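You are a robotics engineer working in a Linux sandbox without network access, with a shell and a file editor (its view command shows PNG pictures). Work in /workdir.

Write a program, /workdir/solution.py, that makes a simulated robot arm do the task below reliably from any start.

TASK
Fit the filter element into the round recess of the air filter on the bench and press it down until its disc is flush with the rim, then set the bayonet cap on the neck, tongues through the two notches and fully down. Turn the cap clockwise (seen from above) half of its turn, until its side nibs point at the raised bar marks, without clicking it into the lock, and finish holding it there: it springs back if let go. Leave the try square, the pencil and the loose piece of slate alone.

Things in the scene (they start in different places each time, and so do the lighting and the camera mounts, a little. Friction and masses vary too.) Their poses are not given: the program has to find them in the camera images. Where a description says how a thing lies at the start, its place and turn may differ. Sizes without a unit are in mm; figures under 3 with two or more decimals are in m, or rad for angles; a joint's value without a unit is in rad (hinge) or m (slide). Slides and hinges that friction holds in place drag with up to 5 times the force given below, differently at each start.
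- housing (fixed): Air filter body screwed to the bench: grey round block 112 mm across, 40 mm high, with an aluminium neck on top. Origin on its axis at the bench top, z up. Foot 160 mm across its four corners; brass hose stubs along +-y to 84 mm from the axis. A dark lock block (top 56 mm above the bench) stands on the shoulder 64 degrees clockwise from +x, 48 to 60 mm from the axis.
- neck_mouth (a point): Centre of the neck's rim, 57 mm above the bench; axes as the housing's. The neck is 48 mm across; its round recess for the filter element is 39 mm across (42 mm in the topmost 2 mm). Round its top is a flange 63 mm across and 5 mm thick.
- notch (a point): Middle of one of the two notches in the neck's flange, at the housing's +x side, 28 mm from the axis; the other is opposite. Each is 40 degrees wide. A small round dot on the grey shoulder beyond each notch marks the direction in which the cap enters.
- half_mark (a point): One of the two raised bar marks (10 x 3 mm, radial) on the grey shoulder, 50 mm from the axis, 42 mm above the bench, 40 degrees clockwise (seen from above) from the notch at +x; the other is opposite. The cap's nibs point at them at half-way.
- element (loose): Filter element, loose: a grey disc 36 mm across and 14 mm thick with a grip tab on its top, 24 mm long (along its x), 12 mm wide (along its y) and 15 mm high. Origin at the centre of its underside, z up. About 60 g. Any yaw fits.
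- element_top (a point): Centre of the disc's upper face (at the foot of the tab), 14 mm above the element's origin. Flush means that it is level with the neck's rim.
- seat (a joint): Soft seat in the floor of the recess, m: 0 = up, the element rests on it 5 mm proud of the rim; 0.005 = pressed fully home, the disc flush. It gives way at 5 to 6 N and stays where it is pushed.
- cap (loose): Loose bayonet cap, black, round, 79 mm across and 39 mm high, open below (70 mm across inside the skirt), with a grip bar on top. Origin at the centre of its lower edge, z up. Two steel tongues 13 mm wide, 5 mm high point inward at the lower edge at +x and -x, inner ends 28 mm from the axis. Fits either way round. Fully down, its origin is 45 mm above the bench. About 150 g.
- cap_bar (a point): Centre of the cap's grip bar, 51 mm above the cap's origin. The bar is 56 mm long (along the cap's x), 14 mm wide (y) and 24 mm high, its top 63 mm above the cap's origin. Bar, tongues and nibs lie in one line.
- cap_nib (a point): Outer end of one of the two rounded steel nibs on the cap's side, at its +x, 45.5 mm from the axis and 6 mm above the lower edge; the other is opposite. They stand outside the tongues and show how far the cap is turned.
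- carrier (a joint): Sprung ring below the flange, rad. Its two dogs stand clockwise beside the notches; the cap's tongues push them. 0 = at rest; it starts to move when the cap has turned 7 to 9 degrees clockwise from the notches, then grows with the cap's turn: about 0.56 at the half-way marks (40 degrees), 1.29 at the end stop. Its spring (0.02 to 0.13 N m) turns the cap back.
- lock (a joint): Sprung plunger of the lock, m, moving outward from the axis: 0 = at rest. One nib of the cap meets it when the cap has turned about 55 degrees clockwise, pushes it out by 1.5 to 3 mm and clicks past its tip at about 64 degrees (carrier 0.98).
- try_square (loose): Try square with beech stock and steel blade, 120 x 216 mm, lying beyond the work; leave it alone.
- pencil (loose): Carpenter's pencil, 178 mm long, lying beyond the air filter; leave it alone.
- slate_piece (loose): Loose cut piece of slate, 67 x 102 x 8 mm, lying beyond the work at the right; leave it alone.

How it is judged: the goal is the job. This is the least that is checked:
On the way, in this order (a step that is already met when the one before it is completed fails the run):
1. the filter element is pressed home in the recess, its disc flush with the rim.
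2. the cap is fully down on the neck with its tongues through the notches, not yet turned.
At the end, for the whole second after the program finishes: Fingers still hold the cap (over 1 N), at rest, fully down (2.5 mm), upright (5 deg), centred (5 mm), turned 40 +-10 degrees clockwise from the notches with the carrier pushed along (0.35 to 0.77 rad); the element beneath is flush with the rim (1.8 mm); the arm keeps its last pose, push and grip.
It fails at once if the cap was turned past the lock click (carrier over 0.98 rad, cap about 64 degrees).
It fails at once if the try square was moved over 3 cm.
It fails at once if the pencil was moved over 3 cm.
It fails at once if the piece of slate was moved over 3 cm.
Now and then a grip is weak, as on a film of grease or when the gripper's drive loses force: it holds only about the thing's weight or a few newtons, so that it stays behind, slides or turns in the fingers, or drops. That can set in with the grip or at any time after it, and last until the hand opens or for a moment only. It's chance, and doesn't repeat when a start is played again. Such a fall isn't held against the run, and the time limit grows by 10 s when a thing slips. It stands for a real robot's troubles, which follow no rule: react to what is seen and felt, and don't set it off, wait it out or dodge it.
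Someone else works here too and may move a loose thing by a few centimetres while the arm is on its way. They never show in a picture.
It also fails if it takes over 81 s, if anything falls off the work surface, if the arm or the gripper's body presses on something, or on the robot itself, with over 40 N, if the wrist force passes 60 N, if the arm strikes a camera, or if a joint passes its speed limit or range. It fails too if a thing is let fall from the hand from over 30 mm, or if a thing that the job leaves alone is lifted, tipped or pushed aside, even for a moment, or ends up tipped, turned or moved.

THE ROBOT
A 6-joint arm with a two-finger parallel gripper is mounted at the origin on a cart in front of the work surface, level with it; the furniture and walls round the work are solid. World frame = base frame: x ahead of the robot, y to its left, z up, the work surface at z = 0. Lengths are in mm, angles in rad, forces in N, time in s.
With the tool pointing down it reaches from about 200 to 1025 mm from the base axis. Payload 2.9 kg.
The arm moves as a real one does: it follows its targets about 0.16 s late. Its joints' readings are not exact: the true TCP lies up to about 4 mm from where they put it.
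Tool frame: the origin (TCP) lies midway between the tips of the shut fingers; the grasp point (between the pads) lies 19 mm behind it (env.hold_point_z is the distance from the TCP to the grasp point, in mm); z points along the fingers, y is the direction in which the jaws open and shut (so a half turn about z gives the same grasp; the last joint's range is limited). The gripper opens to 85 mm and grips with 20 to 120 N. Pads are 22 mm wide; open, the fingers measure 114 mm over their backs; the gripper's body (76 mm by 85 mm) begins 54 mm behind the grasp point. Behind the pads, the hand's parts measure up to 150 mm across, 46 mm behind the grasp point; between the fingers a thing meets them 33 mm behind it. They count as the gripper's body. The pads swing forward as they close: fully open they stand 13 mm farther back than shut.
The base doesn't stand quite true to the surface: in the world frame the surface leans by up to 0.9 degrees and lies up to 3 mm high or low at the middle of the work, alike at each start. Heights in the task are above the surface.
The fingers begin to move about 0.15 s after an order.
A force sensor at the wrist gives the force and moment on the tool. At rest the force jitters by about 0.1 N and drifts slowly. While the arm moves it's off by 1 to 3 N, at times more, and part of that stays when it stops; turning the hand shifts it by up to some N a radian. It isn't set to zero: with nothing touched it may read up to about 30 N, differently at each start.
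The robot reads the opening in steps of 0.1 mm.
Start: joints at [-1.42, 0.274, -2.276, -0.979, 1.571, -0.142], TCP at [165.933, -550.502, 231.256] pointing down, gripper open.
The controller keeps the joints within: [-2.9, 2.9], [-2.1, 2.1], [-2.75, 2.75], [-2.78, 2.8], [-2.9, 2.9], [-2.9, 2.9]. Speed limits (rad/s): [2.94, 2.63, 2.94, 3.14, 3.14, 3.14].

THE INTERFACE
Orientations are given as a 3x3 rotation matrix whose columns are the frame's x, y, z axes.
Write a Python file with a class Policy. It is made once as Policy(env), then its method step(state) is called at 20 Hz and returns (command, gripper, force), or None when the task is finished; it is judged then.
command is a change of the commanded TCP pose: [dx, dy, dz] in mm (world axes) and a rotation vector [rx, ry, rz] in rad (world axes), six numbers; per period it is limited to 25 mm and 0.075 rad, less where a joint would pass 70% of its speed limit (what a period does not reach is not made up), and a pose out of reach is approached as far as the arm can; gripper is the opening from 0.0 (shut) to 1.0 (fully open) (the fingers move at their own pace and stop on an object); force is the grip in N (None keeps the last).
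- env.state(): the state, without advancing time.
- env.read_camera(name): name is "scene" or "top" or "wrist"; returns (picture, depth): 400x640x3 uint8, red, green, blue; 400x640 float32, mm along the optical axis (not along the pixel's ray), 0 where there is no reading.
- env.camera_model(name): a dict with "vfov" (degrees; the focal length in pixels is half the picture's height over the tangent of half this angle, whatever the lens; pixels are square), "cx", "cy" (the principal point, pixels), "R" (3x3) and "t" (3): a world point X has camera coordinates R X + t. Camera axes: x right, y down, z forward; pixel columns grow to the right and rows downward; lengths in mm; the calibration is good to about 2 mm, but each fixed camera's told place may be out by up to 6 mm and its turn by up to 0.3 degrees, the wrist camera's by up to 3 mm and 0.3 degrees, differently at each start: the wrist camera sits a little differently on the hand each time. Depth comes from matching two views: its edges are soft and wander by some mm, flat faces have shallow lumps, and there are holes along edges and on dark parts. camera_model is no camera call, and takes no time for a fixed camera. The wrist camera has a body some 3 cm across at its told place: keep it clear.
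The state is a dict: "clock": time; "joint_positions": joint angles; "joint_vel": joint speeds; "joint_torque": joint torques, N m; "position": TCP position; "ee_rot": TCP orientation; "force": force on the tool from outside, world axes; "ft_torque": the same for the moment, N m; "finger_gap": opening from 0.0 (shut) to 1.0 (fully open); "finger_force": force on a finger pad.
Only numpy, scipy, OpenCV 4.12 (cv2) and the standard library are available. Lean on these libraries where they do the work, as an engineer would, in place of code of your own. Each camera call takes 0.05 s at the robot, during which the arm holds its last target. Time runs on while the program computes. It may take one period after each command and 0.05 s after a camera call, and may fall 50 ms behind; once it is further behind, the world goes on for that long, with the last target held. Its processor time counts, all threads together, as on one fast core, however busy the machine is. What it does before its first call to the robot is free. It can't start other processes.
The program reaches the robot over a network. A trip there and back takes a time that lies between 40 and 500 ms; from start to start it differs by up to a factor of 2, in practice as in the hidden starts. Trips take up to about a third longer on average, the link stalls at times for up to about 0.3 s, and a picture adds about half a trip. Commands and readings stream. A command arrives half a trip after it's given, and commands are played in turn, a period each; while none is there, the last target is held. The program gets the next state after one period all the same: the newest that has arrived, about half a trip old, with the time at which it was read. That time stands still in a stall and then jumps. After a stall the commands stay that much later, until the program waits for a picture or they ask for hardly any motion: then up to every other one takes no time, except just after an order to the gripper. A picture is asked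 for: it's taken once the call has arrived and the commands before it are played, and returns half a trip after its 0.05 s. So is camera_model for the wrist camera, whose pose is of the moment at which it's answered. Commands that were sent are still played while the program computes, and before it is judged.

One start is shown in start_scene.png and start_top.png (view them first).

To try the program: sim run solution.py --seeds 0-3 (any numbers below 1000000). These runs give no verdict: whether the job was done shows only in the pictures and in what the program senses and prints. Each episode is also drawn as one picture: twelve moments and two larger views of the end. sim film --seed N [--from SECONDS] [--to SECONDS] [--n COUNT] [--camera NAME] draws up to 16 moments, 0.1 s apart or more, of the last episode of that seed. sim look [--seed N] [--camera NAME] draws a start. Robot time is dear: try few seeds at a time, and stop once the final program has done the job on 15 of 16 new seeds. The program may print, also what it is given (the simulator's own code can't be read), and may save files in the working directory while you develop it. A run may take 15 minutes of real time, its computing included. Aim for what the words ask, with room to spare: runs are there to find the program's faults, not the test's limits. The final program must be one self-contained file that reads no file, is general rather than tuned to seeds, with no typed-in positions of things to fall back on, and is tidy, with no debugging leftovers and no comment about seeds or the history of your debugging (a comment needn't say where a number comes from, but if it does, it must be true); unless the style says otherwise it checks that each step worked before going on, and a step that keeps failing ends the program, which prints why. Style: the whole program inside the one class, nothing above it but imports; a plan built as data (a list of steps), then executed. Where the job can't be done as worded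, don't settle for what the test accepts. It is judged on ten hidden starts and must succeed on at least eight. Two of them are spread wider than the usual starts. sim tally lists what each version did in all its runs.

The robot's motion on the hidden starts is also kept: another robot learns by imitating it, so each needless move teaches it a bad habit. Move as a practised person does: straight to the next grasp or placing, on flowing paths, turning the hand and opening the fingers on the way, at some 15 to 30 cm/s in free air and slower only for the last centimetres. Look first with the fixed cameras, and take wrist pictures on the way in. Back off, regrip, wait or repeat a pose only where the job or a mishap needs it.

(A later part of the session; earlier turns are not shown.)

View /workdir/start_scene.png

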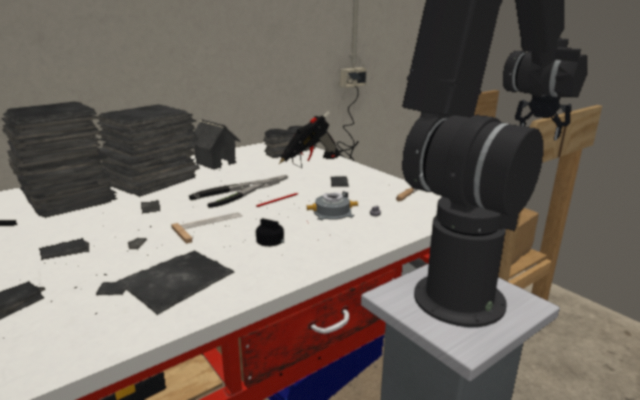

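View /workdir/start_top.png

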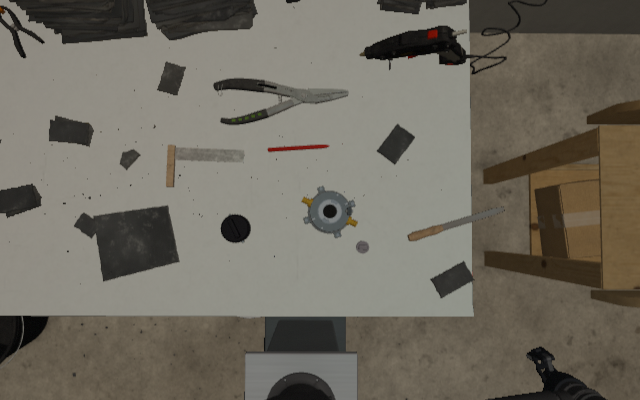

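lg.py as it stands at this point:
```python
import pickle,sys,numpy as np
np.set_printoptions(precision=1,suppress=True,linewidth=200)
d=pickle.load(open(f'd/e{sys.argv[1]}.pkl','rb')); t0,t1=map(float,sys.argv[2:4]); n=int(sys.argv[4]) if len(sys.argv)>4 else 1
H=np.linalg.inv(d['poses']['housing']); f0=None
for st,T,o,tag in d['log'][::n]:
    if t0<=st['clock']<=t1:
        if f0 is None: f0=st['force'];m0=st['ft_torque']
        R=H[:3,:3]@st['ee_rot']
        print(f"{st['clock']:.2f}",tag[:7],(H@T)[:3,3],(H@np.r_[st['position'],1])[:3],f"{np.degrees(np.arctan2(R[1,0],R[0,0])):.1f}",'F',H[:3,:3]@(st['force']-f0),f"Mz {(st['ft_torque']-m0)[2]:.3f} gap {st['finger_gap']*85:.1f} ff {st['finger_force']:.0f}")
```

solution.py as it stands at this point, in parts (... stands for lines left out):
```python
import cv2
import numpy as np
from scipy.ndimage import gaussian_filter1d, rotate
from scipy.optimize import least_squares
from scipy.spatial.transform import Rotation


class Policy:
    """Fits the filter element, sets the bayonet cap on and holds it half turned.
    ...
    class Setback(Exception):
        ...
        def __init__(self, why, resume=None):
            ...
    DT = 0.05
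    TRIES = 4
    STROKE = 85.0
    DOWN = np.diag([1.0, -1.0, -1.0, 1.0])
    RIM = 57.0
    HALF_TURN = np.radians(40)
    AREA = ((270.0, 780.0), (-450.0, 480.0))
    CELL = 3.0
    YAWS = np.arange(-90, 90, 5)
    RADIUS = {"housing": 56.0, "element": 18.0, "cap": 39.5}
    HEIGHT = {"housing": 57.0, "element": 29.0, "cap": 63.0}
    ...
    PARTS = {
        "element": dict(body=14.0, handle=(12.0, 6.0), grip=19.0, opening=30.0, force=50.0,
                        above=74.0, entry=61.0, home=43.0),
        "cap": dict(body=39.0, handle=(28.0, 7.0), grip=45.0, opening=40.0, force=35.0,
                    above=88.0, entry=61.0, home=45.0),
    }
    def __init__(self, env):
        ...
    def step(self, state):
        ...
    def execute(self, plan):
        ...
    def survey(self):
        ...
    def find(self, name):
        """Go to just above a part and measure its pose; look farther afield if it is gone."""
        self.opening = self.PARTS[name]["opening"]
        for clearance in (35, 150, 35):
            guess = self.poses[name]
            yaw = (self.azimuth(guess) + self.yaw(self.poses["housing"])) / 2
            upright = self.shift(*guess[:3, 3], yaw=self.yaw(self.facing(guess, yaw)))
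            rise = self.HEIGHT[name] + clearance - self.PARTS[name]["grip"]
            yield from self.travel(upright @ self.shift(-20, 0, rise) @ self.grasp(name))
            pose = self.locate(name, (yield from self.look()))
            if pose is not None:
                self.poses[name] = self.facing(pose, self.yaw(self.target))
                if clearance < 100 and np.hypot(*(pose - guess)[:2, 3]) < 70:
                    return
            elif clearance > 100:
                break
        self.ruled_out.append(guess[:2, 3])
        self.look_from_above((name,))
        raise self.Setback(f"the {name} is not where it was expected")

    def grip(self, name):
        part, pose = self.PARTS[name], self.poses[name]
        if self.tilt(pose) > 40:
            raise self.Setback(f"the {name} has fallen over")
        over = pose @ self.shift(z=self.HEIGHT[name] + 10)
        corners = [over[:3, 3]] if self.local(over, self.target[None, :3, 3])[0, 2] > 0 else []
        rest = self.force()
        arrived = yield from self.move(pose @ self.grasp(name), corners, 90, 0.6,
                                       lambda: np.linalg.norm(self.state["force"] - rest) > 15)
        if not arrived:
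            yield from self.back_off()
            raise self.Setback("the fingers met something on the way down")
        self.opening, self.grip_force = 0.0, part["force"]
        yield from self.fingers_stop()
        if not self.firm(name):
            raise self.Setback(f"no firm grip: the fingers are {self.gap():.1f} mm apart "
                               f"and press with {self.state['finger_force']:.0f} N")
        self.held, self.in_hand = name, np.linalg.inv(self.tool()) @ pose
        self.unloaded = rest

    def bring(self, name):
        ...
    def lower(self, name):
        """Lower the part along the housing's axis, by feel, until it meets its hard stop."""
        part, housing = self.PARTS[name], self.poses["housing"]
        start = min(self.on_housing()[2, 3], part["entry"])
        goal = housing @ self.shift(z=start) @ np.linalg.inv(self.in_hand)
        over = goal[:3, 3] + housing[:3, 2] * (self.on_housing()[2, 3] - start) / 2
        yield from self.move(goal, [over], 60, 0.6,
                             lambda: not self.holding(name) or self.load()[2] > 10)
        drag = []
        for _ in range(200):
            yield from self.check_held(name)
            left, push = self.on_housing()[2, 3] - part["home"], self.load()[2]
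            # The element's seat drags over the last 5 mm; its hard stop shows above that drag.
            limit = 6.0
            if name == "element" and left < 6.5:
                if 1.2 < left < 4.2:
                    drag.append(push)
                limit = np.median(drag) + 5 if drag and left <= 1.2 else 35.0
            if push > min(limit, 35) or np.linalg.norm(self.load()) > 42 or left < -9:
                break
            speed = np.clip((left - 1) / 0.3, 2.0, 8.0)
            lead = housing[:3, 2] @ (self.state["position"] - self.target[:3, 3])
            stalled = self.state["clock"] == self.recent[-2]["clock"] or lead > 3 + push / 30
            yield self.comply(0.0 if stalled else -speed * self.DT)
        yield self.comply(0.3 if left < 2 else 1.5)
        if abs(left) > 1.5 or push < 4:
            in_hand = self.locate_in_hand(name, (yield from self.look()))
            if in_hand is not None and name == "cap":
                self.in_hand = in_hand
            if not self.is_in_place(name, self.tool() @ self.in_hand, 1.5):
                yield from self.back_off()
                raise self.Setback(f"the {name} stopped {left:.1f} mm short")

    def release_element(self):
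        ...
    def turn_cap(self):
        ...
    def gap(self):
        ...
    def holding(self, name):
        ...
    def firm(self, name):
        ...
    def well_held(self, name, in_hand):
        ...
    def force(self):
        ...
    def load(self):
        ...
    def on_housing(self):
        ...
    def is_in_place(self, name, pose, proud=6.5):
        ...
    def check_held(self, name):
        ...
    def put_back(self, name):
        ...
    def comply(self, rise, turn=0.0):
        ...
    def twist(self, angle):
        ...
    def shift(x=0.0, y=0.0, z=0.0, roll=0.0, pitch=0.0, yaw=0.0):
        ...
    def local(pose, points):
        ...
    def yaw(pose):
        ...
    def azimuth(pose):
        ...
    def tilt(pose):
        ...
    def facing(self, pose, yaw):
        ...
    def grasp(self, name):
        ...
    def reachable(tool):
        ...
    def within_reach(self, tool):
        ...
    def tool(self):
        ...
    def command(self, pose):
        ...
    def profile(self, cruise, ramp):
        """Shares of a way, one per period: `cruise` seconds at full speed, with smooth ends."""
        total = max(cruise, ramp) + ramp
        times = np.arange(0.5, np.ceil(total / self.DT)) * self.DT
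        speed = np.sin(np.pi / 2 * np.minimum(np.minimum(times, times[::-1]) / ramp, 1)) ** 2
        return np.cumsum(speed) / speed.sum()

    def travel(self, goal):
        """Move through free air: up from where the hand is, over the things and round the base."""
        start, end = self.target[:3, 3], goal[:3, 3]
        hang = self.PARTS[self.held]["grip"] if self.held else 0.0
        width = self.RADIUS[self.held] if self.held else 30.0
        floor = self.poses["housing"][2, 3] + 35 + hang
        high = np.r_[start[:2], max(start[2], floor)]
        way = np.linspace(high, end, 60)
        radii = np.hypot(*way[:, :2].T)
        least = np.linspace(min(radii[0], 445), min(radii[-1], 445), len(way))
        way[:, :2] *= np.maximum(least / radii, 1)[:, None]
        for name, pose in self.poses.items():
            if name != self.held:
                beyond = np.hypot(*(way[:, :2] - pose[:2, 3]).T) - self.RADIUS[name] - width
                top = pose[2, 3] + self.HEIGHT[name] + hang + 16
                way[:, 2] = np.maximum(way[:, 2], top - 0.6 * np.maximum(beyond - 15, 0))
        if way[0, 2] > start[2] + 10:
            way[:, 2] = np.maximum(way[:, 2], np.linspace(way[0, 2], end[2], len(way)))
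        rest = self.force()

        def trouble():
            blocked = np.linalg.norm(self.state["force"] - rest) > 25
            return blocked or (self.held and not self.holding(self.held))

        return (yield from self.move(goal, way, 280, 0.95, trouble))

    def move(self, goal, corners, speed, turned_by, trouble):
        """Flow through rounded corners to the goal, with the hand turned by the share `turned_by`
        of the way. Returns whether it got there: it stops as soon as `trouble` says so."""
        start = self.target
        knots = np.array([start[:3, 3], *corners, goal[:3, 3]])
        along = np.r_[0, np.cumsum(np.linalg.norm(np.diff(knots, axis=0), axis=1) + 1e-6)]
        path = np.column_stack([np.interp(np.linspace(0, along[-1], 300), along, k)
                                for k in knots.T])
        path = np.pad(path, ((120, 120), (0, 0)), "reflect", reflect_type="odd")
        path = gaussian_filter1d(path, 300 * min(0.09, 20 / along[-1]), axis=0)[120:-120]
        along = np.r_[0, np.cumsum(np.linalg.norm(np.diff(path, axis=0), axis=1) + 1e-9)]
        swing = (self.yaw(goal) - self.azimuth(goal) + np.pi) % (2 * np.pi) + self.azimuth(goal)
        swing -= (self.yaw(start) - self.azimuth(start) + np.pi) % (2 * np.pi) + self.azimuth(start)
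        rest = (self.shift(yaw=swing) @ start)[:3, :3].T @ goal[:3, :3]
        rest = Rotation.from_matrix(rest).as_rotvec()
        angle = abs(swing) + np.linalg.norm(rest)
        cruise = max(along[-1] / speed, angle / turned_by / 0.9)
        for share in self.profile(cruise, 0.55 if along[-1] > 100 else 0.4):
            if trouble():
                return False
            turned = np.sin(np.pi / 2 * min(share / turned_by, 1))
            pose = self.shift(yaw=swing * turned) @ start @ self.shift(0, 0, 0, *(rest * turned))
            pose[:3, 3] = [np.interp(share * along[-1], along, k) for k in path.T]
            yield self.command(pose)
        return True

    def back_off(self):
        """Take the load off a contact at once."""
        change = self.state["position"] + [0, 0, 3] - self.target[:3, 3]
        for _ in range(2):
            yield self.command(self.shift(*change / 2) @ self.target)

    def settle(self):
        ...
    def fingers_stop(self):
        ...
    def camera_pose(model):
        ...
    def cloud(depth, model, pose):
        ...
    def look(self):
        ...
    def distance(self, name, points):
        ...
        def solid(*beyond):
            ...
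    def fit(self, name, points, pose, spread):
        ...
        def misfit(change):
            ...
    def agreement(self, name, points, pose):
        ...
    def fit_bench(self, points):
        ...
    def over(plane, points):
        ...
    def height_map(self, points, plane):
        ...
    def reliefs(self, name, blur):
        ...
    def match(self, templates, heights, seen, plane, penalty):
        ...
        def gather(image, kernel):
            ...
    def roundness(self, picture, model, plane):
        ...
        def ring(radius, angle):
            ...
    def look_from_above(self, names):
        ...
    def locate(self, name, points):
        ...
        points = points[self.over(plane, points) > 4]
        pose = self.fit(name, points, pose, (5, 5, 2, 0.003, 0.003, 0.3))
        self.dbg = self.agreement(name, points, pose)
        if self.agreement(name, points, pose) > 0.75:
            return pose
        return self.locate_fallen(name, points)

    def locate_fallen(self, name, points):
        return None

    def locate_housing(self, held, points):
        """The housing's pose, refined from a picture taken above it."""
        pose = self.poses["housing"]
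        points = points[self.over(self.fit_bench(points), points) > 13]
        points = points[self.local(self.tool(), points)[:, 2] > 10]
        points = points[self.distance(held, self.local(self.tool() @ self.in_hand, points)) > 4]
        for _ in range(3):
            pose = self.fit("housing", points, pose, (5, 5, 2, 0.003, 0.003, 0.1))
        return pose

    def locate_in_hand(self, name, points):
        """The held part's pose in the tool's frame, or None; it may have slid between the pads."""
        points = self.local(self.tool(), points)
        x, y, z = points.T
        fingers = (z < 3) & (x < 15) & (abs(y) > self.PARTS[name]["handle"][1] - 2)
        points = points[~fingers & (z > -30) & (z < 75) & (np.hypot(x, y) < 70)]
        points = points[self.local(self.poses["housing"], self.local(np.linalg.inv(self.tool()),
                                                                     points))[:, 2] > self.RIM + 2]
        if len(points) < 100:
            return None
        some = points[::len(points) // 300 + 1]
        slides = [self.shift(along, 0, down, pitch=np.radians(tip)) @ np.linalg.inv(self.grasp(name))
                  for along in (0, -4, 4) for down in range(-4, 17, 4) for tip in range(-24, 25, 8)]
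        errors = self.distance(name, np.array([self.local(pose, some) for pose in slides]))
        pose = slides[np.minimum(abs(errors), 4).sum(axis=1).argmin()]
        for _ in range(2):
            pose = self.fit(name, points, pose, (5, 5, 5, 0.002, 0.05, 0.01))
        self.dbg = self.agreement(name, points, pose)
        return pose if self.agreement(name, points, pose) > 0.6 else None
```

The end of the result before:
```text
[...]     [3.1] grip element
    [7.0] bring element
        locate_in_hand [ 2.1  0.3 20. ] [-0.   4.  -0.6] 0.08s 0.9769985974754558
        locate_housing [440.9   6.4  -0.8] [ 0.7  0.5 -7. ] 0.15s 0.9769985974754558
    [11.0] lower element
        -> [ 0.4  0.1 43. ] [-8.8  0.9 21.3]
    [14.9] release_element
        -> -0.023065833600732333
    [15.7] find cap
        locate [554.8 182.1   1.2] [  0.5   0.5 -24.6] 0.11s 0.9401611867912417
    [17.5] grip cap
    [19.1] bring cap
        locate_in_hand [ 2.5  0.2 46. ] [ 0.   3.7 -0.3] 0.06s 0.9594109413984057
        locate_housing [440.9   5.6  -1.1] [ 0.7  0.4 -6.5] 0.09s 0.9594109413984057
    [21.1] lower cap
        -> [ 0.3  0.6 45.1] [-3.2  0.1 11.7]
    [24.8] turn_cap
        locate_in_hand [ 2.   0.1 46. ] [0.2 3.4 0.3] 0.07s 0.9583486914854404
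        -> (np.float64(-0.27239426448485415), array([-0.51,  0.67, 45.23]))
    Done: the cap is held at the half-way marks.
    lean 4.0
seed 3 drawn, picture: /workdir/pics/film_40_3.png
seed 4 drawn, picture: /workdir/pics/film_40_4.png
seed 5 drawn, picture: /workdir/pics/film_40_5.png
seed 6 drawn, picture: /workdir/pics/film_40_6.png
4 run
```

```bash
cd /workdir; python3 lg.py 40797 2.5 11 4; python3 lg.py 38007 7.6 12.6 2
```

```text
2.51 find el [  32.8 -218.    65.6] [   2.3 -255.2   83. ] -63.6 F [0. 0. 0.] Mz 0.000 gap 30.0 ff 0
2.70 find el [  32.8 -218.    65.6] [  21.5 -227.    69. ] -63.4 F [-1.2  2.2 -1.6] Mz -0.005 gap 30.0 ff 0
2.91 find el [  32.8 -218.    65.6] [  30.9 -218.9   66.1] -63.5 F [-1.5  1.  -1.3] Mz -0.016 gap 30.0 ff 0
3.30 grip el [  32.9 -218.3   65.1] [  32.8 -219.1   66.8] -63.6 F [-0.9  0.5 -1.2] Mz 0.006 gap 30.0 ff 0
3.50 grip el [  33.6 -219.8   62.7] [  33.2 -218.5   65.9] -65.6 F [-0.8  0.9 -1.2] Mz 0.003 gap 30.0 ff 0
3.70 grip el [  34.5 -221.6   59.8] [  35.6 -217.9   64.5] -75.8 F [-2.   0.9 -1.3] Mz 0.067 gap 30.0 ff 0
3.90 grip el [  35.4 -223.4   56.9] [  38.  -219.6   61.9] -90.3 F [-1.1  1.4 -1.3] Mz 0.156 gap 30.0 ff 0
4.10 grip el [  36.2 -225.2   54. ] [  40.2 -222.3   59.4] -104.7 F [-1.1 -0.2 -0.9] Mz 0.251 gap 30.0 ff 0
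4.30 grip el [  37.1 -227.    51.1] [  41.8 -224.5   56.7] -117.9 F [-1.3  1.4 -0.3] Mz 0.360 gap 30.0 ff 0
4.49 grip el [  38.  -228.7   48.2] [  42.2 -226.    53.7] -128.9 F [-0.1 -0.2 -1.5] Mz 0.417 gap 30.0 ff 0
4.69 grip el [  38.8 -230.5   45.3] [  42.7 -227.5   50.6] -138.3 F [-1.2 -0.1 -0.2] Mz 0.496 gap 30.0 ff 0
4.89 grip el [  39.6 -232.2   42.3] [  42.5 -228.5   47.3] -145.4 F [-0.1  0.5 -1.4] Mz 0.542 gap 30.0 ff 0
5.10 grip el [  40.3 -233.5   39.1] [  41.7 -229.1   43.6] -150.1 F [ 0.2 -0.5 -1.5] Mz 0.557 gap 30.0 ff 0
5.29 grip el [  40.7 -234.3   35.7] [  40.4 -231.2   40.2] -151.9 F [-0.9  0.3 -1.1] Mz 0.569 gap 30.0 ff 0
5.50 grip el [  40.8 -234.6   32.2] [  41.1 -234.    37.1] -152.3 F [-0.5 -0.1 -0.3] Mz 0.579 gap 30.0 ff 0
5.69 grip el [  40.9 -234.7   28.7] [  41.  -234.6   33.6] -152.4 F [-1.1  0.4 -0.5] Mz 0.565 gap 30.0 ff 0
5.90 grip el [  40.9 -234.7   25.2] [  41.1 -234.7   30. ] -152.4 F [-0.5  0.3 -1.2] Mz 0.566 gap 30.0 ff 0
6.10 grip el [  40.9 -234.7   21.7] [  41.1 -234.8   26.5] -152.4 F [-1.3 -0.  -0.6] Mz 0.576 gap 30.0 ff 0
6.30 grip el [  40.8 -234.7   19.3] [  41.1 -234.8   23. ] -152.4 F [-0.9  0.3 -0.9] Mz 0.573 gap 30.0 ff 0
6.50 grip el [  40.8 -234.7   19. ] [  40.8 -235.    20. ] -152.4 F [-1.1 -0.1 -1.5] Mz 0.580 gap 30.0 ff 0
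6.70 grip el [  40.8 -234.7   19. ] [  40.9 -235.1   19.5] -152.4 F [-0.9 -0.  -1.5] Mz 0.578 gap 30.0 ff 0
6.90 grip el [  40.8 -234.7   19. ] [  41.  -235.2   19.7] -152.4 F [-0.8  0.  -0.6] Mz 0.569 gap 10.1 ff 50
7.10 bring e [  40.8 -234.6   20.7] [  41.1 -235.2   19.7] -152.4 F [-0.8  0.  -0.7] Mz 0.572 gap 10.1 ff 50
7.29 bring e [  40.7 -233.8   30.1] [  41.  -235.1   19.7] -151.6 F [ 0.1 -0.4 13.6] Mz 0.511 gap 10.1 ff 52
7.50 bring e [  40.  -230.2   45.4] [  39.9 -234.4   22.7] -144.2 F [-0.6 -0.7 -3.1] Mz 0.528 gap 10.1 ff 50
7.70 bring e [  38.1 -219.1   57.2] [  41.8 -235.4   38.6] -130.7 F [-0.1  0.7 -0.5] Mz 0.434 gap 10.1 ff 50
7.90 bring e [  35.6 -203.7   62.4] [  40.9 -227.5   53.2] -115.5 F [-0.9 -0.3 -0.5] Mz 0.341 gap 10.1 ff 50
8.10 bring e [  32.9 -187.6   65.5] [  38.7 -212.8   60. ] -100.3 F [-1.7 -1.4 -2.2] Mz 0.244 gap 10.1 ff 50
8.29 bring e [  30.3 -171.4   68.1] [  36.1 -197.2   63. ] -86.3 F [-1.8  0.3 -2.3] Mz 0.133 gap 10.1 ff 50
8.49 bring e [  27.6 -155.3   70.9] [  33.6 -181.    65.7] -72.4 F [-0.9  1.3 -1.7] Mz 0.039 gap 10.1 ff 50
8.70 bring e [  25.  -139.3   74.1] [  31.  -164.    68.5] -58.8 F [-1.2  0.4  0.3] Mz -0.026 gap 10.1 ff 50
8.89 bring e [  22.4 -123.6   78.7] [  28.6 -148.5   71.4] -47.2 F [-3.1  0.7 -1.6] Mz -0.071 gap 10.1 ff 50
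9.10 bring e [  19.9 -108.2   84.4] [  26.  -131.9   75.7] -35.9 F [-1.7  1.1 -2. ] Mz -0.098 gap 10.1 ff 50
9.30 bring e [ 17.3 -92.7  89.7] [  23.7 -116.3   81.3] -26.2 F [-0.1  0.8 -1.1] Mz -0.110 gap 10.1 ff 50
9.50 bring e [ 14.7 -76.7  92.7] [  21.5 -100.9   87.1] -17.9 F [-2.1  0.4 -2.5] Mz -0.111 gap 10.1 ff 50
9.70 bring e [ 12.  -60.3  93.6] [ 19.2 -84.8  91. ] -11.1 F [-1.6  0.5 -2.2] Mz -0.115 gap 10.1 ff 50
9.89 bring e [  9.3 -44.   93.7] [ 15.8 -68.4  92.1] -5.8 F [-2.1  1.7 -1.9] Mz -0.114 gap 10.1 ff 50
10.09 bring e [  6.6 -27.6  93.8] [ 10.6 -52.6  92.8] -2.1 F [-2.5  0.8 -0.5] Mz -0.111 gap 10.1 ff 50
10.30 bring e [  4.2 -12.9  94.3] [  7.7 -35.2  93.5] 0.5 F [-1.4 -0.1 -1.8] Mz -0.097 gap 10.1 ff 50
10.50 bring e [ 3.1 -5.9 94.6] [  5.1 -19.5  94.2] 1.7 F [-2.1  1.6 -1.4] Mz -0.096 gap 10.1 ff 50
10.69 bring e [ 3.  -5.1 94.7] [ 3.5 -9.5 94.9] 1.7 F [-2.3 -0.1 -1.7] Mz -0.114 gap 10.1 ff 50
7.62 lower e [ 5.  -6.6 95.4] [ 3.5 -5.3 95.4] 3.2 F [0. 0. 0.] Mz 0.000 gap 10.2 ff 51
7.96 lower e [ 4.7 -6.2 94.9] [ 4.8 -6.4 95.8] 3.1 F [-0.1  0.1  0.1] Mz -0.004 gap 10.2 ff 51
8.06 lower e [ 3.8 -4.9 93.4] [ 4.9 -6.5 95.8] 3.1 F [0.  0.2 0.1] Mz 0.003 gap 10.2 ff 51
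8.16 lower e [ 2.3 -2.8 90.7] [ 5.  -6.5 95.9] 3.1 F [-0.2  0.1 -0.2] Mz -0.004 gap 10.2 ff 51
8.26 lower e [ 0.9 -0.8 87.1] [ 5.4 -6.4 96. ] 2.2 F [-1.2  0.3  0.1] Mz 0.003 gap 10.2 ff 51
8.36 lower e [ 0.8 -0.6 83.3] [ 5.2 -5.7 95.4] 0.9 F [ 0.3 -0.   0.3] Mz 0.005 gap 10.2 ff 51
8.46 lower e [ 0.8 -0.6 81.1] [ 4.1 -3.3 92.5] 0.3 F [-0.1  0.3  0.7] Mz 0.007 gap 10.2 ff 51
8.56 lower e [ 0.8 -0.6 80.4] [ 2.2 -2.  86.8] 0.1 F [ 0.7  0.6 -0.4] Mz 0.005 gap 10.2 ff 51
8.65 lower e [ 0.8 -0.5 80. ] [ 0.8 -1.7 82.2] 0.1 F [-0.1  0.8  0.2] Mz 0.004 gap 10.2 ff 51
8.75 lower e [ 0.8 -0.3 79.2] [ 0.4 -1.6 80.1] 0.1 F [-0.5  0.4 -0.4] Mz -0.002 gap 10.2 ff 51
8.86 lower e [ 0.8 -0.2 78.4] [ 0.9 -1.1 80.4] 0.1 F [-0.2  0.2 -0.2] Mz 0.000 gap 10.2 ff 51
8.96 lower e [ 0.8 -0.2 77.6] [ 1.3 -0.8 80.5] 0.1 F [0.1 0.4 0. ] Mz 0.003 gap 10.2 ff 51
9.06 lower e [ 0.7 -0.2 76.8] [ 1.3 -0.6 79.7] 0.1 F [-0.2  0.6 -0.2] Mz 0.002 gap 10.2 ff 51
9.16 lower e [ 0.6 -0.2 76. ] [ 1.1 -0.6 78.6] 0.1 F [-0.1  0.1  0.1] Mz -0.003 gap 10.2 ff 51
9.25 lower e [ 0.6 -0.2 75.2] [ 1.  -0.6 77.6] 0.1 F [-0.5  0.   0.3] Mz -0.002 gap 10.2 ff 51
9.36 lower e [ 0.6 -0.2 74.4] [ 0.9 -0.6 76.7] 0.1 F [-0.6 -0.   0.2] Mz -0.010 gap 10.2 ff 51
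9.45 lower e [ 0.6 -0.2 73.6] [ 0.8 -0.6 76. ] 0.1 F [-0.4 -0.3  0.2] Mz -0.002 gap 10.2 ff 51
9.56 lower e [ 0.5 -0.2 72.8] [ 0.8 -0.6 75.2] 0.1 F [ 0.1 -0.3  0.6] Mz 0.004 gap 10.2 ff 51
9.66 lower e [ 0.6 -0.2 72. ] [ 0.7 -0.6 74.3] 0.1 F [-0.2  0.2  0.2] Mz -0.003 gap 10.2 ff 51
9.75 lower e [ 0.6 -0.1 71.2] [ 0.6 -0.6 73.6] 0.1 F [0.2 0.2 0.4] Mz 0.002 gap 10.2 ff 51
9.86 lower e [ 0.6 -0.1 70.4] [ 0.5 -0.7 72.7] 0.1 F [-0.3 -0.   0. ] Mz -0.001 gap 10.2 ff 51
9.96 lower e [ 0.6 -0.1 69.6] [ 0.6 -0.6 71.9] 0.1 F [-0.2 -0.1  0.1] Mz 0.005 gap 10.2 ff 51
10.05 lower e [ 0.6 -0.1 68.8] [ 1.1 -0.4 71.3] 0.1 F [-0.2  0.5 -0.1] Mz 0.003 gap 10.2 ff 51
10.16 lower e [ 0.5 -0.1 68. ] [ 1.1 -0.4 70.5] 0.1 F [-0.1  0.2 -0. ] Mz -0.002 gap 10.2 ff 51
10.26 lower e [ 0.5 -0.2 67.2] [ 1.  -0.5 69.6] 0.1 F [ 0.2 -0.4  0.3] Mz -0.005 gap 10.2 ff 51
10.36 lower e [ 0.5 -0.2 66.4] [ 0.9 -0.5 68.8] 0.1 F [-0.2 -0.4 -0.1] Mz -0.003 gap 10.2 ff 51
10.46 lower e [ 0.5 -0.2 65.6] [ 0.8 -0.5 68. ] 0.1 F [-0.9 -0.4 -0. ] Mz 0.005 gap 10.2 ff 51
10.55 lower e [ 0.4 -0.2 64.8] [ 0.7 -0.3 67.4] 0.1 F [-3.1 -1.6 12.2] Mz 0.020 gap 10.2 ff 52
10.66 lower e [ 0.3 -0.2 64. ] [ 0.8 -0.3 66.8] 0.1 F [-5.4 -2.3 12. ] Mz 0.023 gap 10.2 ff 52
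10.76 lower e [ 0.2 -0.3 63.2] [ 0.8 -0.3 66.1] 0.1 F [-4.6 -1.6 11.7] Mz 0.024 gap 10.2 ff 52
10.86 lower e [ 0.2 -0.3 62.5] [ 0.8 -0.3 65.3] 0.1 F [-3.6 -0.7 12.3] Mz 0.017 gap 10.2 ff 52
10.96 lower e [ 0.1 -0.3 62. ] [ 0.7 -0.3 64.6] 0.1 F [-2.9 -0.2 12.4] Mz 0.012 gap 10.2 ff 52
11.06 lower e [ 0.1 -0.3 61.8] [ 0.7 -0.3 63.9] 0.1 F [-1.6  0.6 12.5] Mz -0.003 gap 10.2 ff 52
11.08 lower e [ 0.1 -0.4 61.7] [ 0.7 -0.3 63.7] 0.1 F [-1.   1.  11.8] Mz -0.007 gap 10.2 ff 52
11.26 lower e [ 0.1 -0.4 61.5] [ 0.6 -0.3 63. ] 0.1 F [ 0.5  1.5 11.9] Mz -0.000 gap 10.2 ff 52
11.36 lower e [ 0.1 -0.4 61.3] [ 0.7 -0.3 62.9] 0.1 F [ 0.2  1.4 11.8] Mz -0.000 gap 10.2 ff 52
11.46 lower e [ 0.1 -0.5 61.1] [ 0.7 -0.3 62.8] 0.1 F [-0.   1.2 11.7] Mz 0.000 gap 10.2 ff 52
11.55 lower e [ 0.1 -0.5 60.9] [ 0.7 -0.4 62.6] 0.1 F [ 0.2  1.5 11.7] Mz -0.004 gap 10.2 ff 52
11.65 lower e [ 0.1 -0.5 60.7] [ 0.6 -0.4 62.4] 0.1 F [ 0.7  1.8 11.7] Mz -0.003 gap 10.2 ff 52
11.76 lower e [ 0.  -0.5 60.9] [ 0.9 -0.3 62.3] 0.1 F [-6.9 -1.4 20.2] Mz 0.034 gap 10.2 ff 53
11.86 release [-0.  -0.5 61.9] [ 0.9 -0.2 62.3] 0.1 F [-9.1 -2.4 24. ] Mz 0.031 gap 10.2 ff 54
11.96 release [-0.  -0.5 61.9] [ 1.  -0.2 62.3] 0.1 F [-9.6 -2.4 24.8] Mz 0.051 gap 10.2 ff 54
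12.06 release [-0.  -0.5 61.9] [ 0.9 -0.3 62.2] 0.1 F [-0.7  0.1  0.2] Mz 0.002 gap 17.3 ff 0
12.16 release [-0.  -0.5 61.9] [ 0.9 -0.3 62.2] 0.1 F [-0.3 -0.   0.2] Mz 0.012 gap 29.7 ff 0
12.26 release [-0.  -0.5 61.9] [ 0.6 -0.4 61.9] 0.1 F [-0.1  0.2  1. ] Mz 0.007 gap 30.0 ff 0
12.47 find ca [ 0.  -0.6 62.3] [ 0.  -0.6 61.2] 0.1 F [-0.2 -0.2  0.5] Mz -0.003 gap 30.0 ff 0
12.57 find ca [ 0.3 -0.9 65. ] [-0.1 -0.7 61. ] 0.1 F [-0.2  0.2  0.6] Mz 0.001 gap 30.0 ff 0
```

```bash
cd /workdir; python3 - <<'E'
s=open('solution.py').read()
def between(a,b,new):
    global s
    i=s.index(a); j=s.index(b,i) if b else len(s); s=s[:i]+new+s[j:]
s=s.replace("self.poses[name] = self.facing(pose, self.yaw(self.target))","self.poses[name] = self.facing(pose, (yaw + self.yaw(self.target)) / 2)")
between("        angle = abs(swing)","    def back_off",'''        ramp = 0.55 if along[-1] > 100 else 0.4
        turning = (abs(swing) + np.linalg.norm(rest)) / 1.3 + 0.35
        shares = self.profile(max(along[-1] / speed, turning / (window[1] - window[0]) - ramp), ramp)
        first, last = (int(len(shares) * part) for part in window)
        ramp = min(0.35, (last - first) * self.DT / 2)
        turns = np.r_[np.zeros(first), self.profile((last - first) * self.DT - ramp, ramp),
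                      np.ones(len(shares))]
        for share, turned in zip(shares, turns):
            if trouble():
                return False
            pose = self.shift(yaw=swing * turned) @ start @ self.shift(0, 0, 0, *(rest * turned))
            pose[:3, 3] = [np.interp(share * along[-1], along, k) for k in path.T]
            yield self.command(pose)
        return True

''')
between("    def move(self","        start = self.target\n",'''    def move(self, goal, corners, speed, window, trouble):
        """Flow through rounded corners to the goal, turning the hand within `window`, two shares
        of the time. Returns whether it got there: it stops as soon as `trouble` says so."""
''')
s=s.replace("280, 0.95, trouble","280, (0.15, 0.97), trouble").replace("corners, 90, 0.6,","corners, 90, (0, 0.65),").replace("[over], 60, 0.6,","[over], 60, (0, 0.7),")
s=s.replace("np.ceil(total / self.DT))","np.ceil(total / self.DT - 1e-6))")
between("    def locate_fallen(","    def locate_housing",'''    def locate_fallen(self, name, points):
        """Search the heaps of points that are not the housing for a part that lies at any angle."""
        housing = self.poses["housing"]
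        for _ in range(2):
            housing = self.fit("housing", points, housing, (3, 3, 2, 0.003, 0.003, 0.05))
        own = self.local(housing, points)
        fittings = (np.hypot(*own[:, :2].T) < 84) & (own[:, 2] < 12)
        points = points[(self.distance("housing", own) > 3) & ~fittings]
        cells = np.floor(points / self.CELL).astype(int)
        cells -= cells.min(axis=0, initial=0)
        counts = np.zeros(cells.max(axis=0, initial=0) + 1, int)
        np.add.at(counts, tuple(cells.T), 1)
        heap_of = label(counts > 3, np.ones((3, 3, 3)))[0][tuple(cells.T)]
        heaps = [points[heap_of == k] for k in np.flatnonzero(np.bincount(heap_of) > 300) if k]
        heaps = [heap for heap in heaps
                 if 1.2 < np.ptp(heap[:, :2], axis=0).max() / self.RADIUS[name] < 4]
        heaps.sort(key=lambda heap: np.hypot(*(heap.mean(axis=0) - self.poses[name][:3, 3])[:2]))
        turns = Rotation.from_euler("ZYZ", [
            (heading, tip, spin - heading) for tip in (10, 30, 60, 90, 140)
            for heading in range(0, 360, 45) for spin in range(0, 180, 45)], degrees=True).as_matrix()
        for heap in heaps[:3]:
            some = heap[::len(heap) // 120 + 1]
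            middle = some.mean(axis=0) - [0, 0, 0.2 * self.HEIGHT[name]]
            own = np.einsum("pi,nij->npj", some - middle, turns)
            slide = np.tile([0.0, 0.0, 0.35 * self.HEIGHT[name]], (len(turns), 1, 1))
            for _ in range(7):
                errors = self.distance(name, own + slide)
                slopes = [self.distance(name, own + slide + step) - errors for step in np.eye(3) / 2]
                pull = np.clip(errors, -6, 6)[..., None] * np.stack(slopes, axis=-1)
                slide -= 3 * pull.mean(axis=1, keepdims=True)
            best, pose = 0.0, None
            for k in np.minimum(abs(errors), 4).sum(axis=1).argsort()[:5]:
                trial = self.shift(*middle, *Rotation.from_matrix(turns[k]).as_rotvec())
                trial = trial @ self.shift(*-slide[k, 0])
                trial = self.fit(name, heap[::3], trial, (5, 5, 5, 0.3, 0.3, 0.3))
                share = np.mean(abs(self.distance(name, self.local(trial, heap))) < 1.5)
                if share > best:
                    best, pose = share, trial
            self.dbg = "fallen", best
            if best > 0.75 and (self.tilt(pose) > 40 or self.agreement(name, heap, pose) > 0.75):
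                return pose
        return None

''')
s=s.replace("import gaussian_filter1d, rotate","import gaussian_filter1d, label, rotate")
open('solution.py','w').write(s)
E
cat solution.py devtail.py > dev.py; sim run dev.py --seeds 10-17 > o.txt; grep -E "^seed.*ran|peaks|id | s, |Done|Giving|lean|Error|failed|Trace" o.txt
```

```text
seed 10: ran (24.92 s, 0.68 s of it while the program computed)
  peaks (forces smoothed over 0.04 s; joint_speed as a share of its limit): {'wrist_N': 22.7, 'joint_speed': 0.39}
    id 27685
    Done: the cap is held at the half-way marks.
    lean 0.0
seed 11: ran (28.37 s, 0.94 s of it while the program computed)
  peaks (forces smoothed over 0.04 s; joint_speed as a share of its limit): {'wrist_N': 26.94, 'joint_speed': 0.31}
    id 62643
    16.1 s, bring cap: the cap slipped out of the fingers
    Done: the cap is held at the half-way marks.
    lean 0.0
seed 12: ran (25.77 s, 0.68 s of it while the program computed)
  peaks (forces smoothed over 0.04 s; joint_speed as a share of its limit): {'wrist_N': 53.87, 'joint_speed': 0.32}
    id 34699
    Done: the cap is held at the half-way marks.
    lean 0.0
seed 13: ran (26.62 s, 0.6 s of it while the program computed)
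  peaks (forces smoothed over 0.04 s; joint_speed as a share of its limit): {'wrist_N': 23.14, 'joint_speed': 0.52}; upsets: ['element was moved 32 mm at 2.9 s']
    id 21687
    Done: the cap is held at the half-way marks.
    lean 0.0
seed 14: ran (23.22 s, 0.77 s of it while the program computed)
  peaks (forces smoothed over 0.04 s; joint_speed as a share of its limit): {'wrist_N': 24.35, 'joint_speed': 0.4}
    id 51874
    Done: the cap is held at the half-way marks.
    lean 0.0
seed 15: ran (25.46 s, 0.5 s of it while the program computed)
  peaks (forces smoothed over 0.04 s; joint_speed as a share of its limit): {'wrist_N': 30.23, 'joint_speed': 0.49}
    id 17243
    Done: the cap is held at the half-way marks.
    lean 0.0
seed 16: ran (26.19 s, 0.53 s of it while the program computed)
  peaks (forces smoothed over 0.04 s; joint_speed as a share of its limit): {'wrist_N': 20.01, 'joint_speed': 0.43}; upsets: ['element was moved 20 mm at 3.3 s']
    id 46596
    Done: the cap is held at the half-way marks.
    lean 0.0
seed 17: ran (37.11 s, 0.56 s of it while the program computed)
  peaks (forces smoothed over 0.04 s; joint_speed as a share of its limit): {'wrist_N': 26.24, 'joint_speed': 0.41}
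    id 104090
    13.6 s, release element: the element stands 2.1 mm proud
    Done: the cap is held at the half-way marks.
    lean 0.0
```

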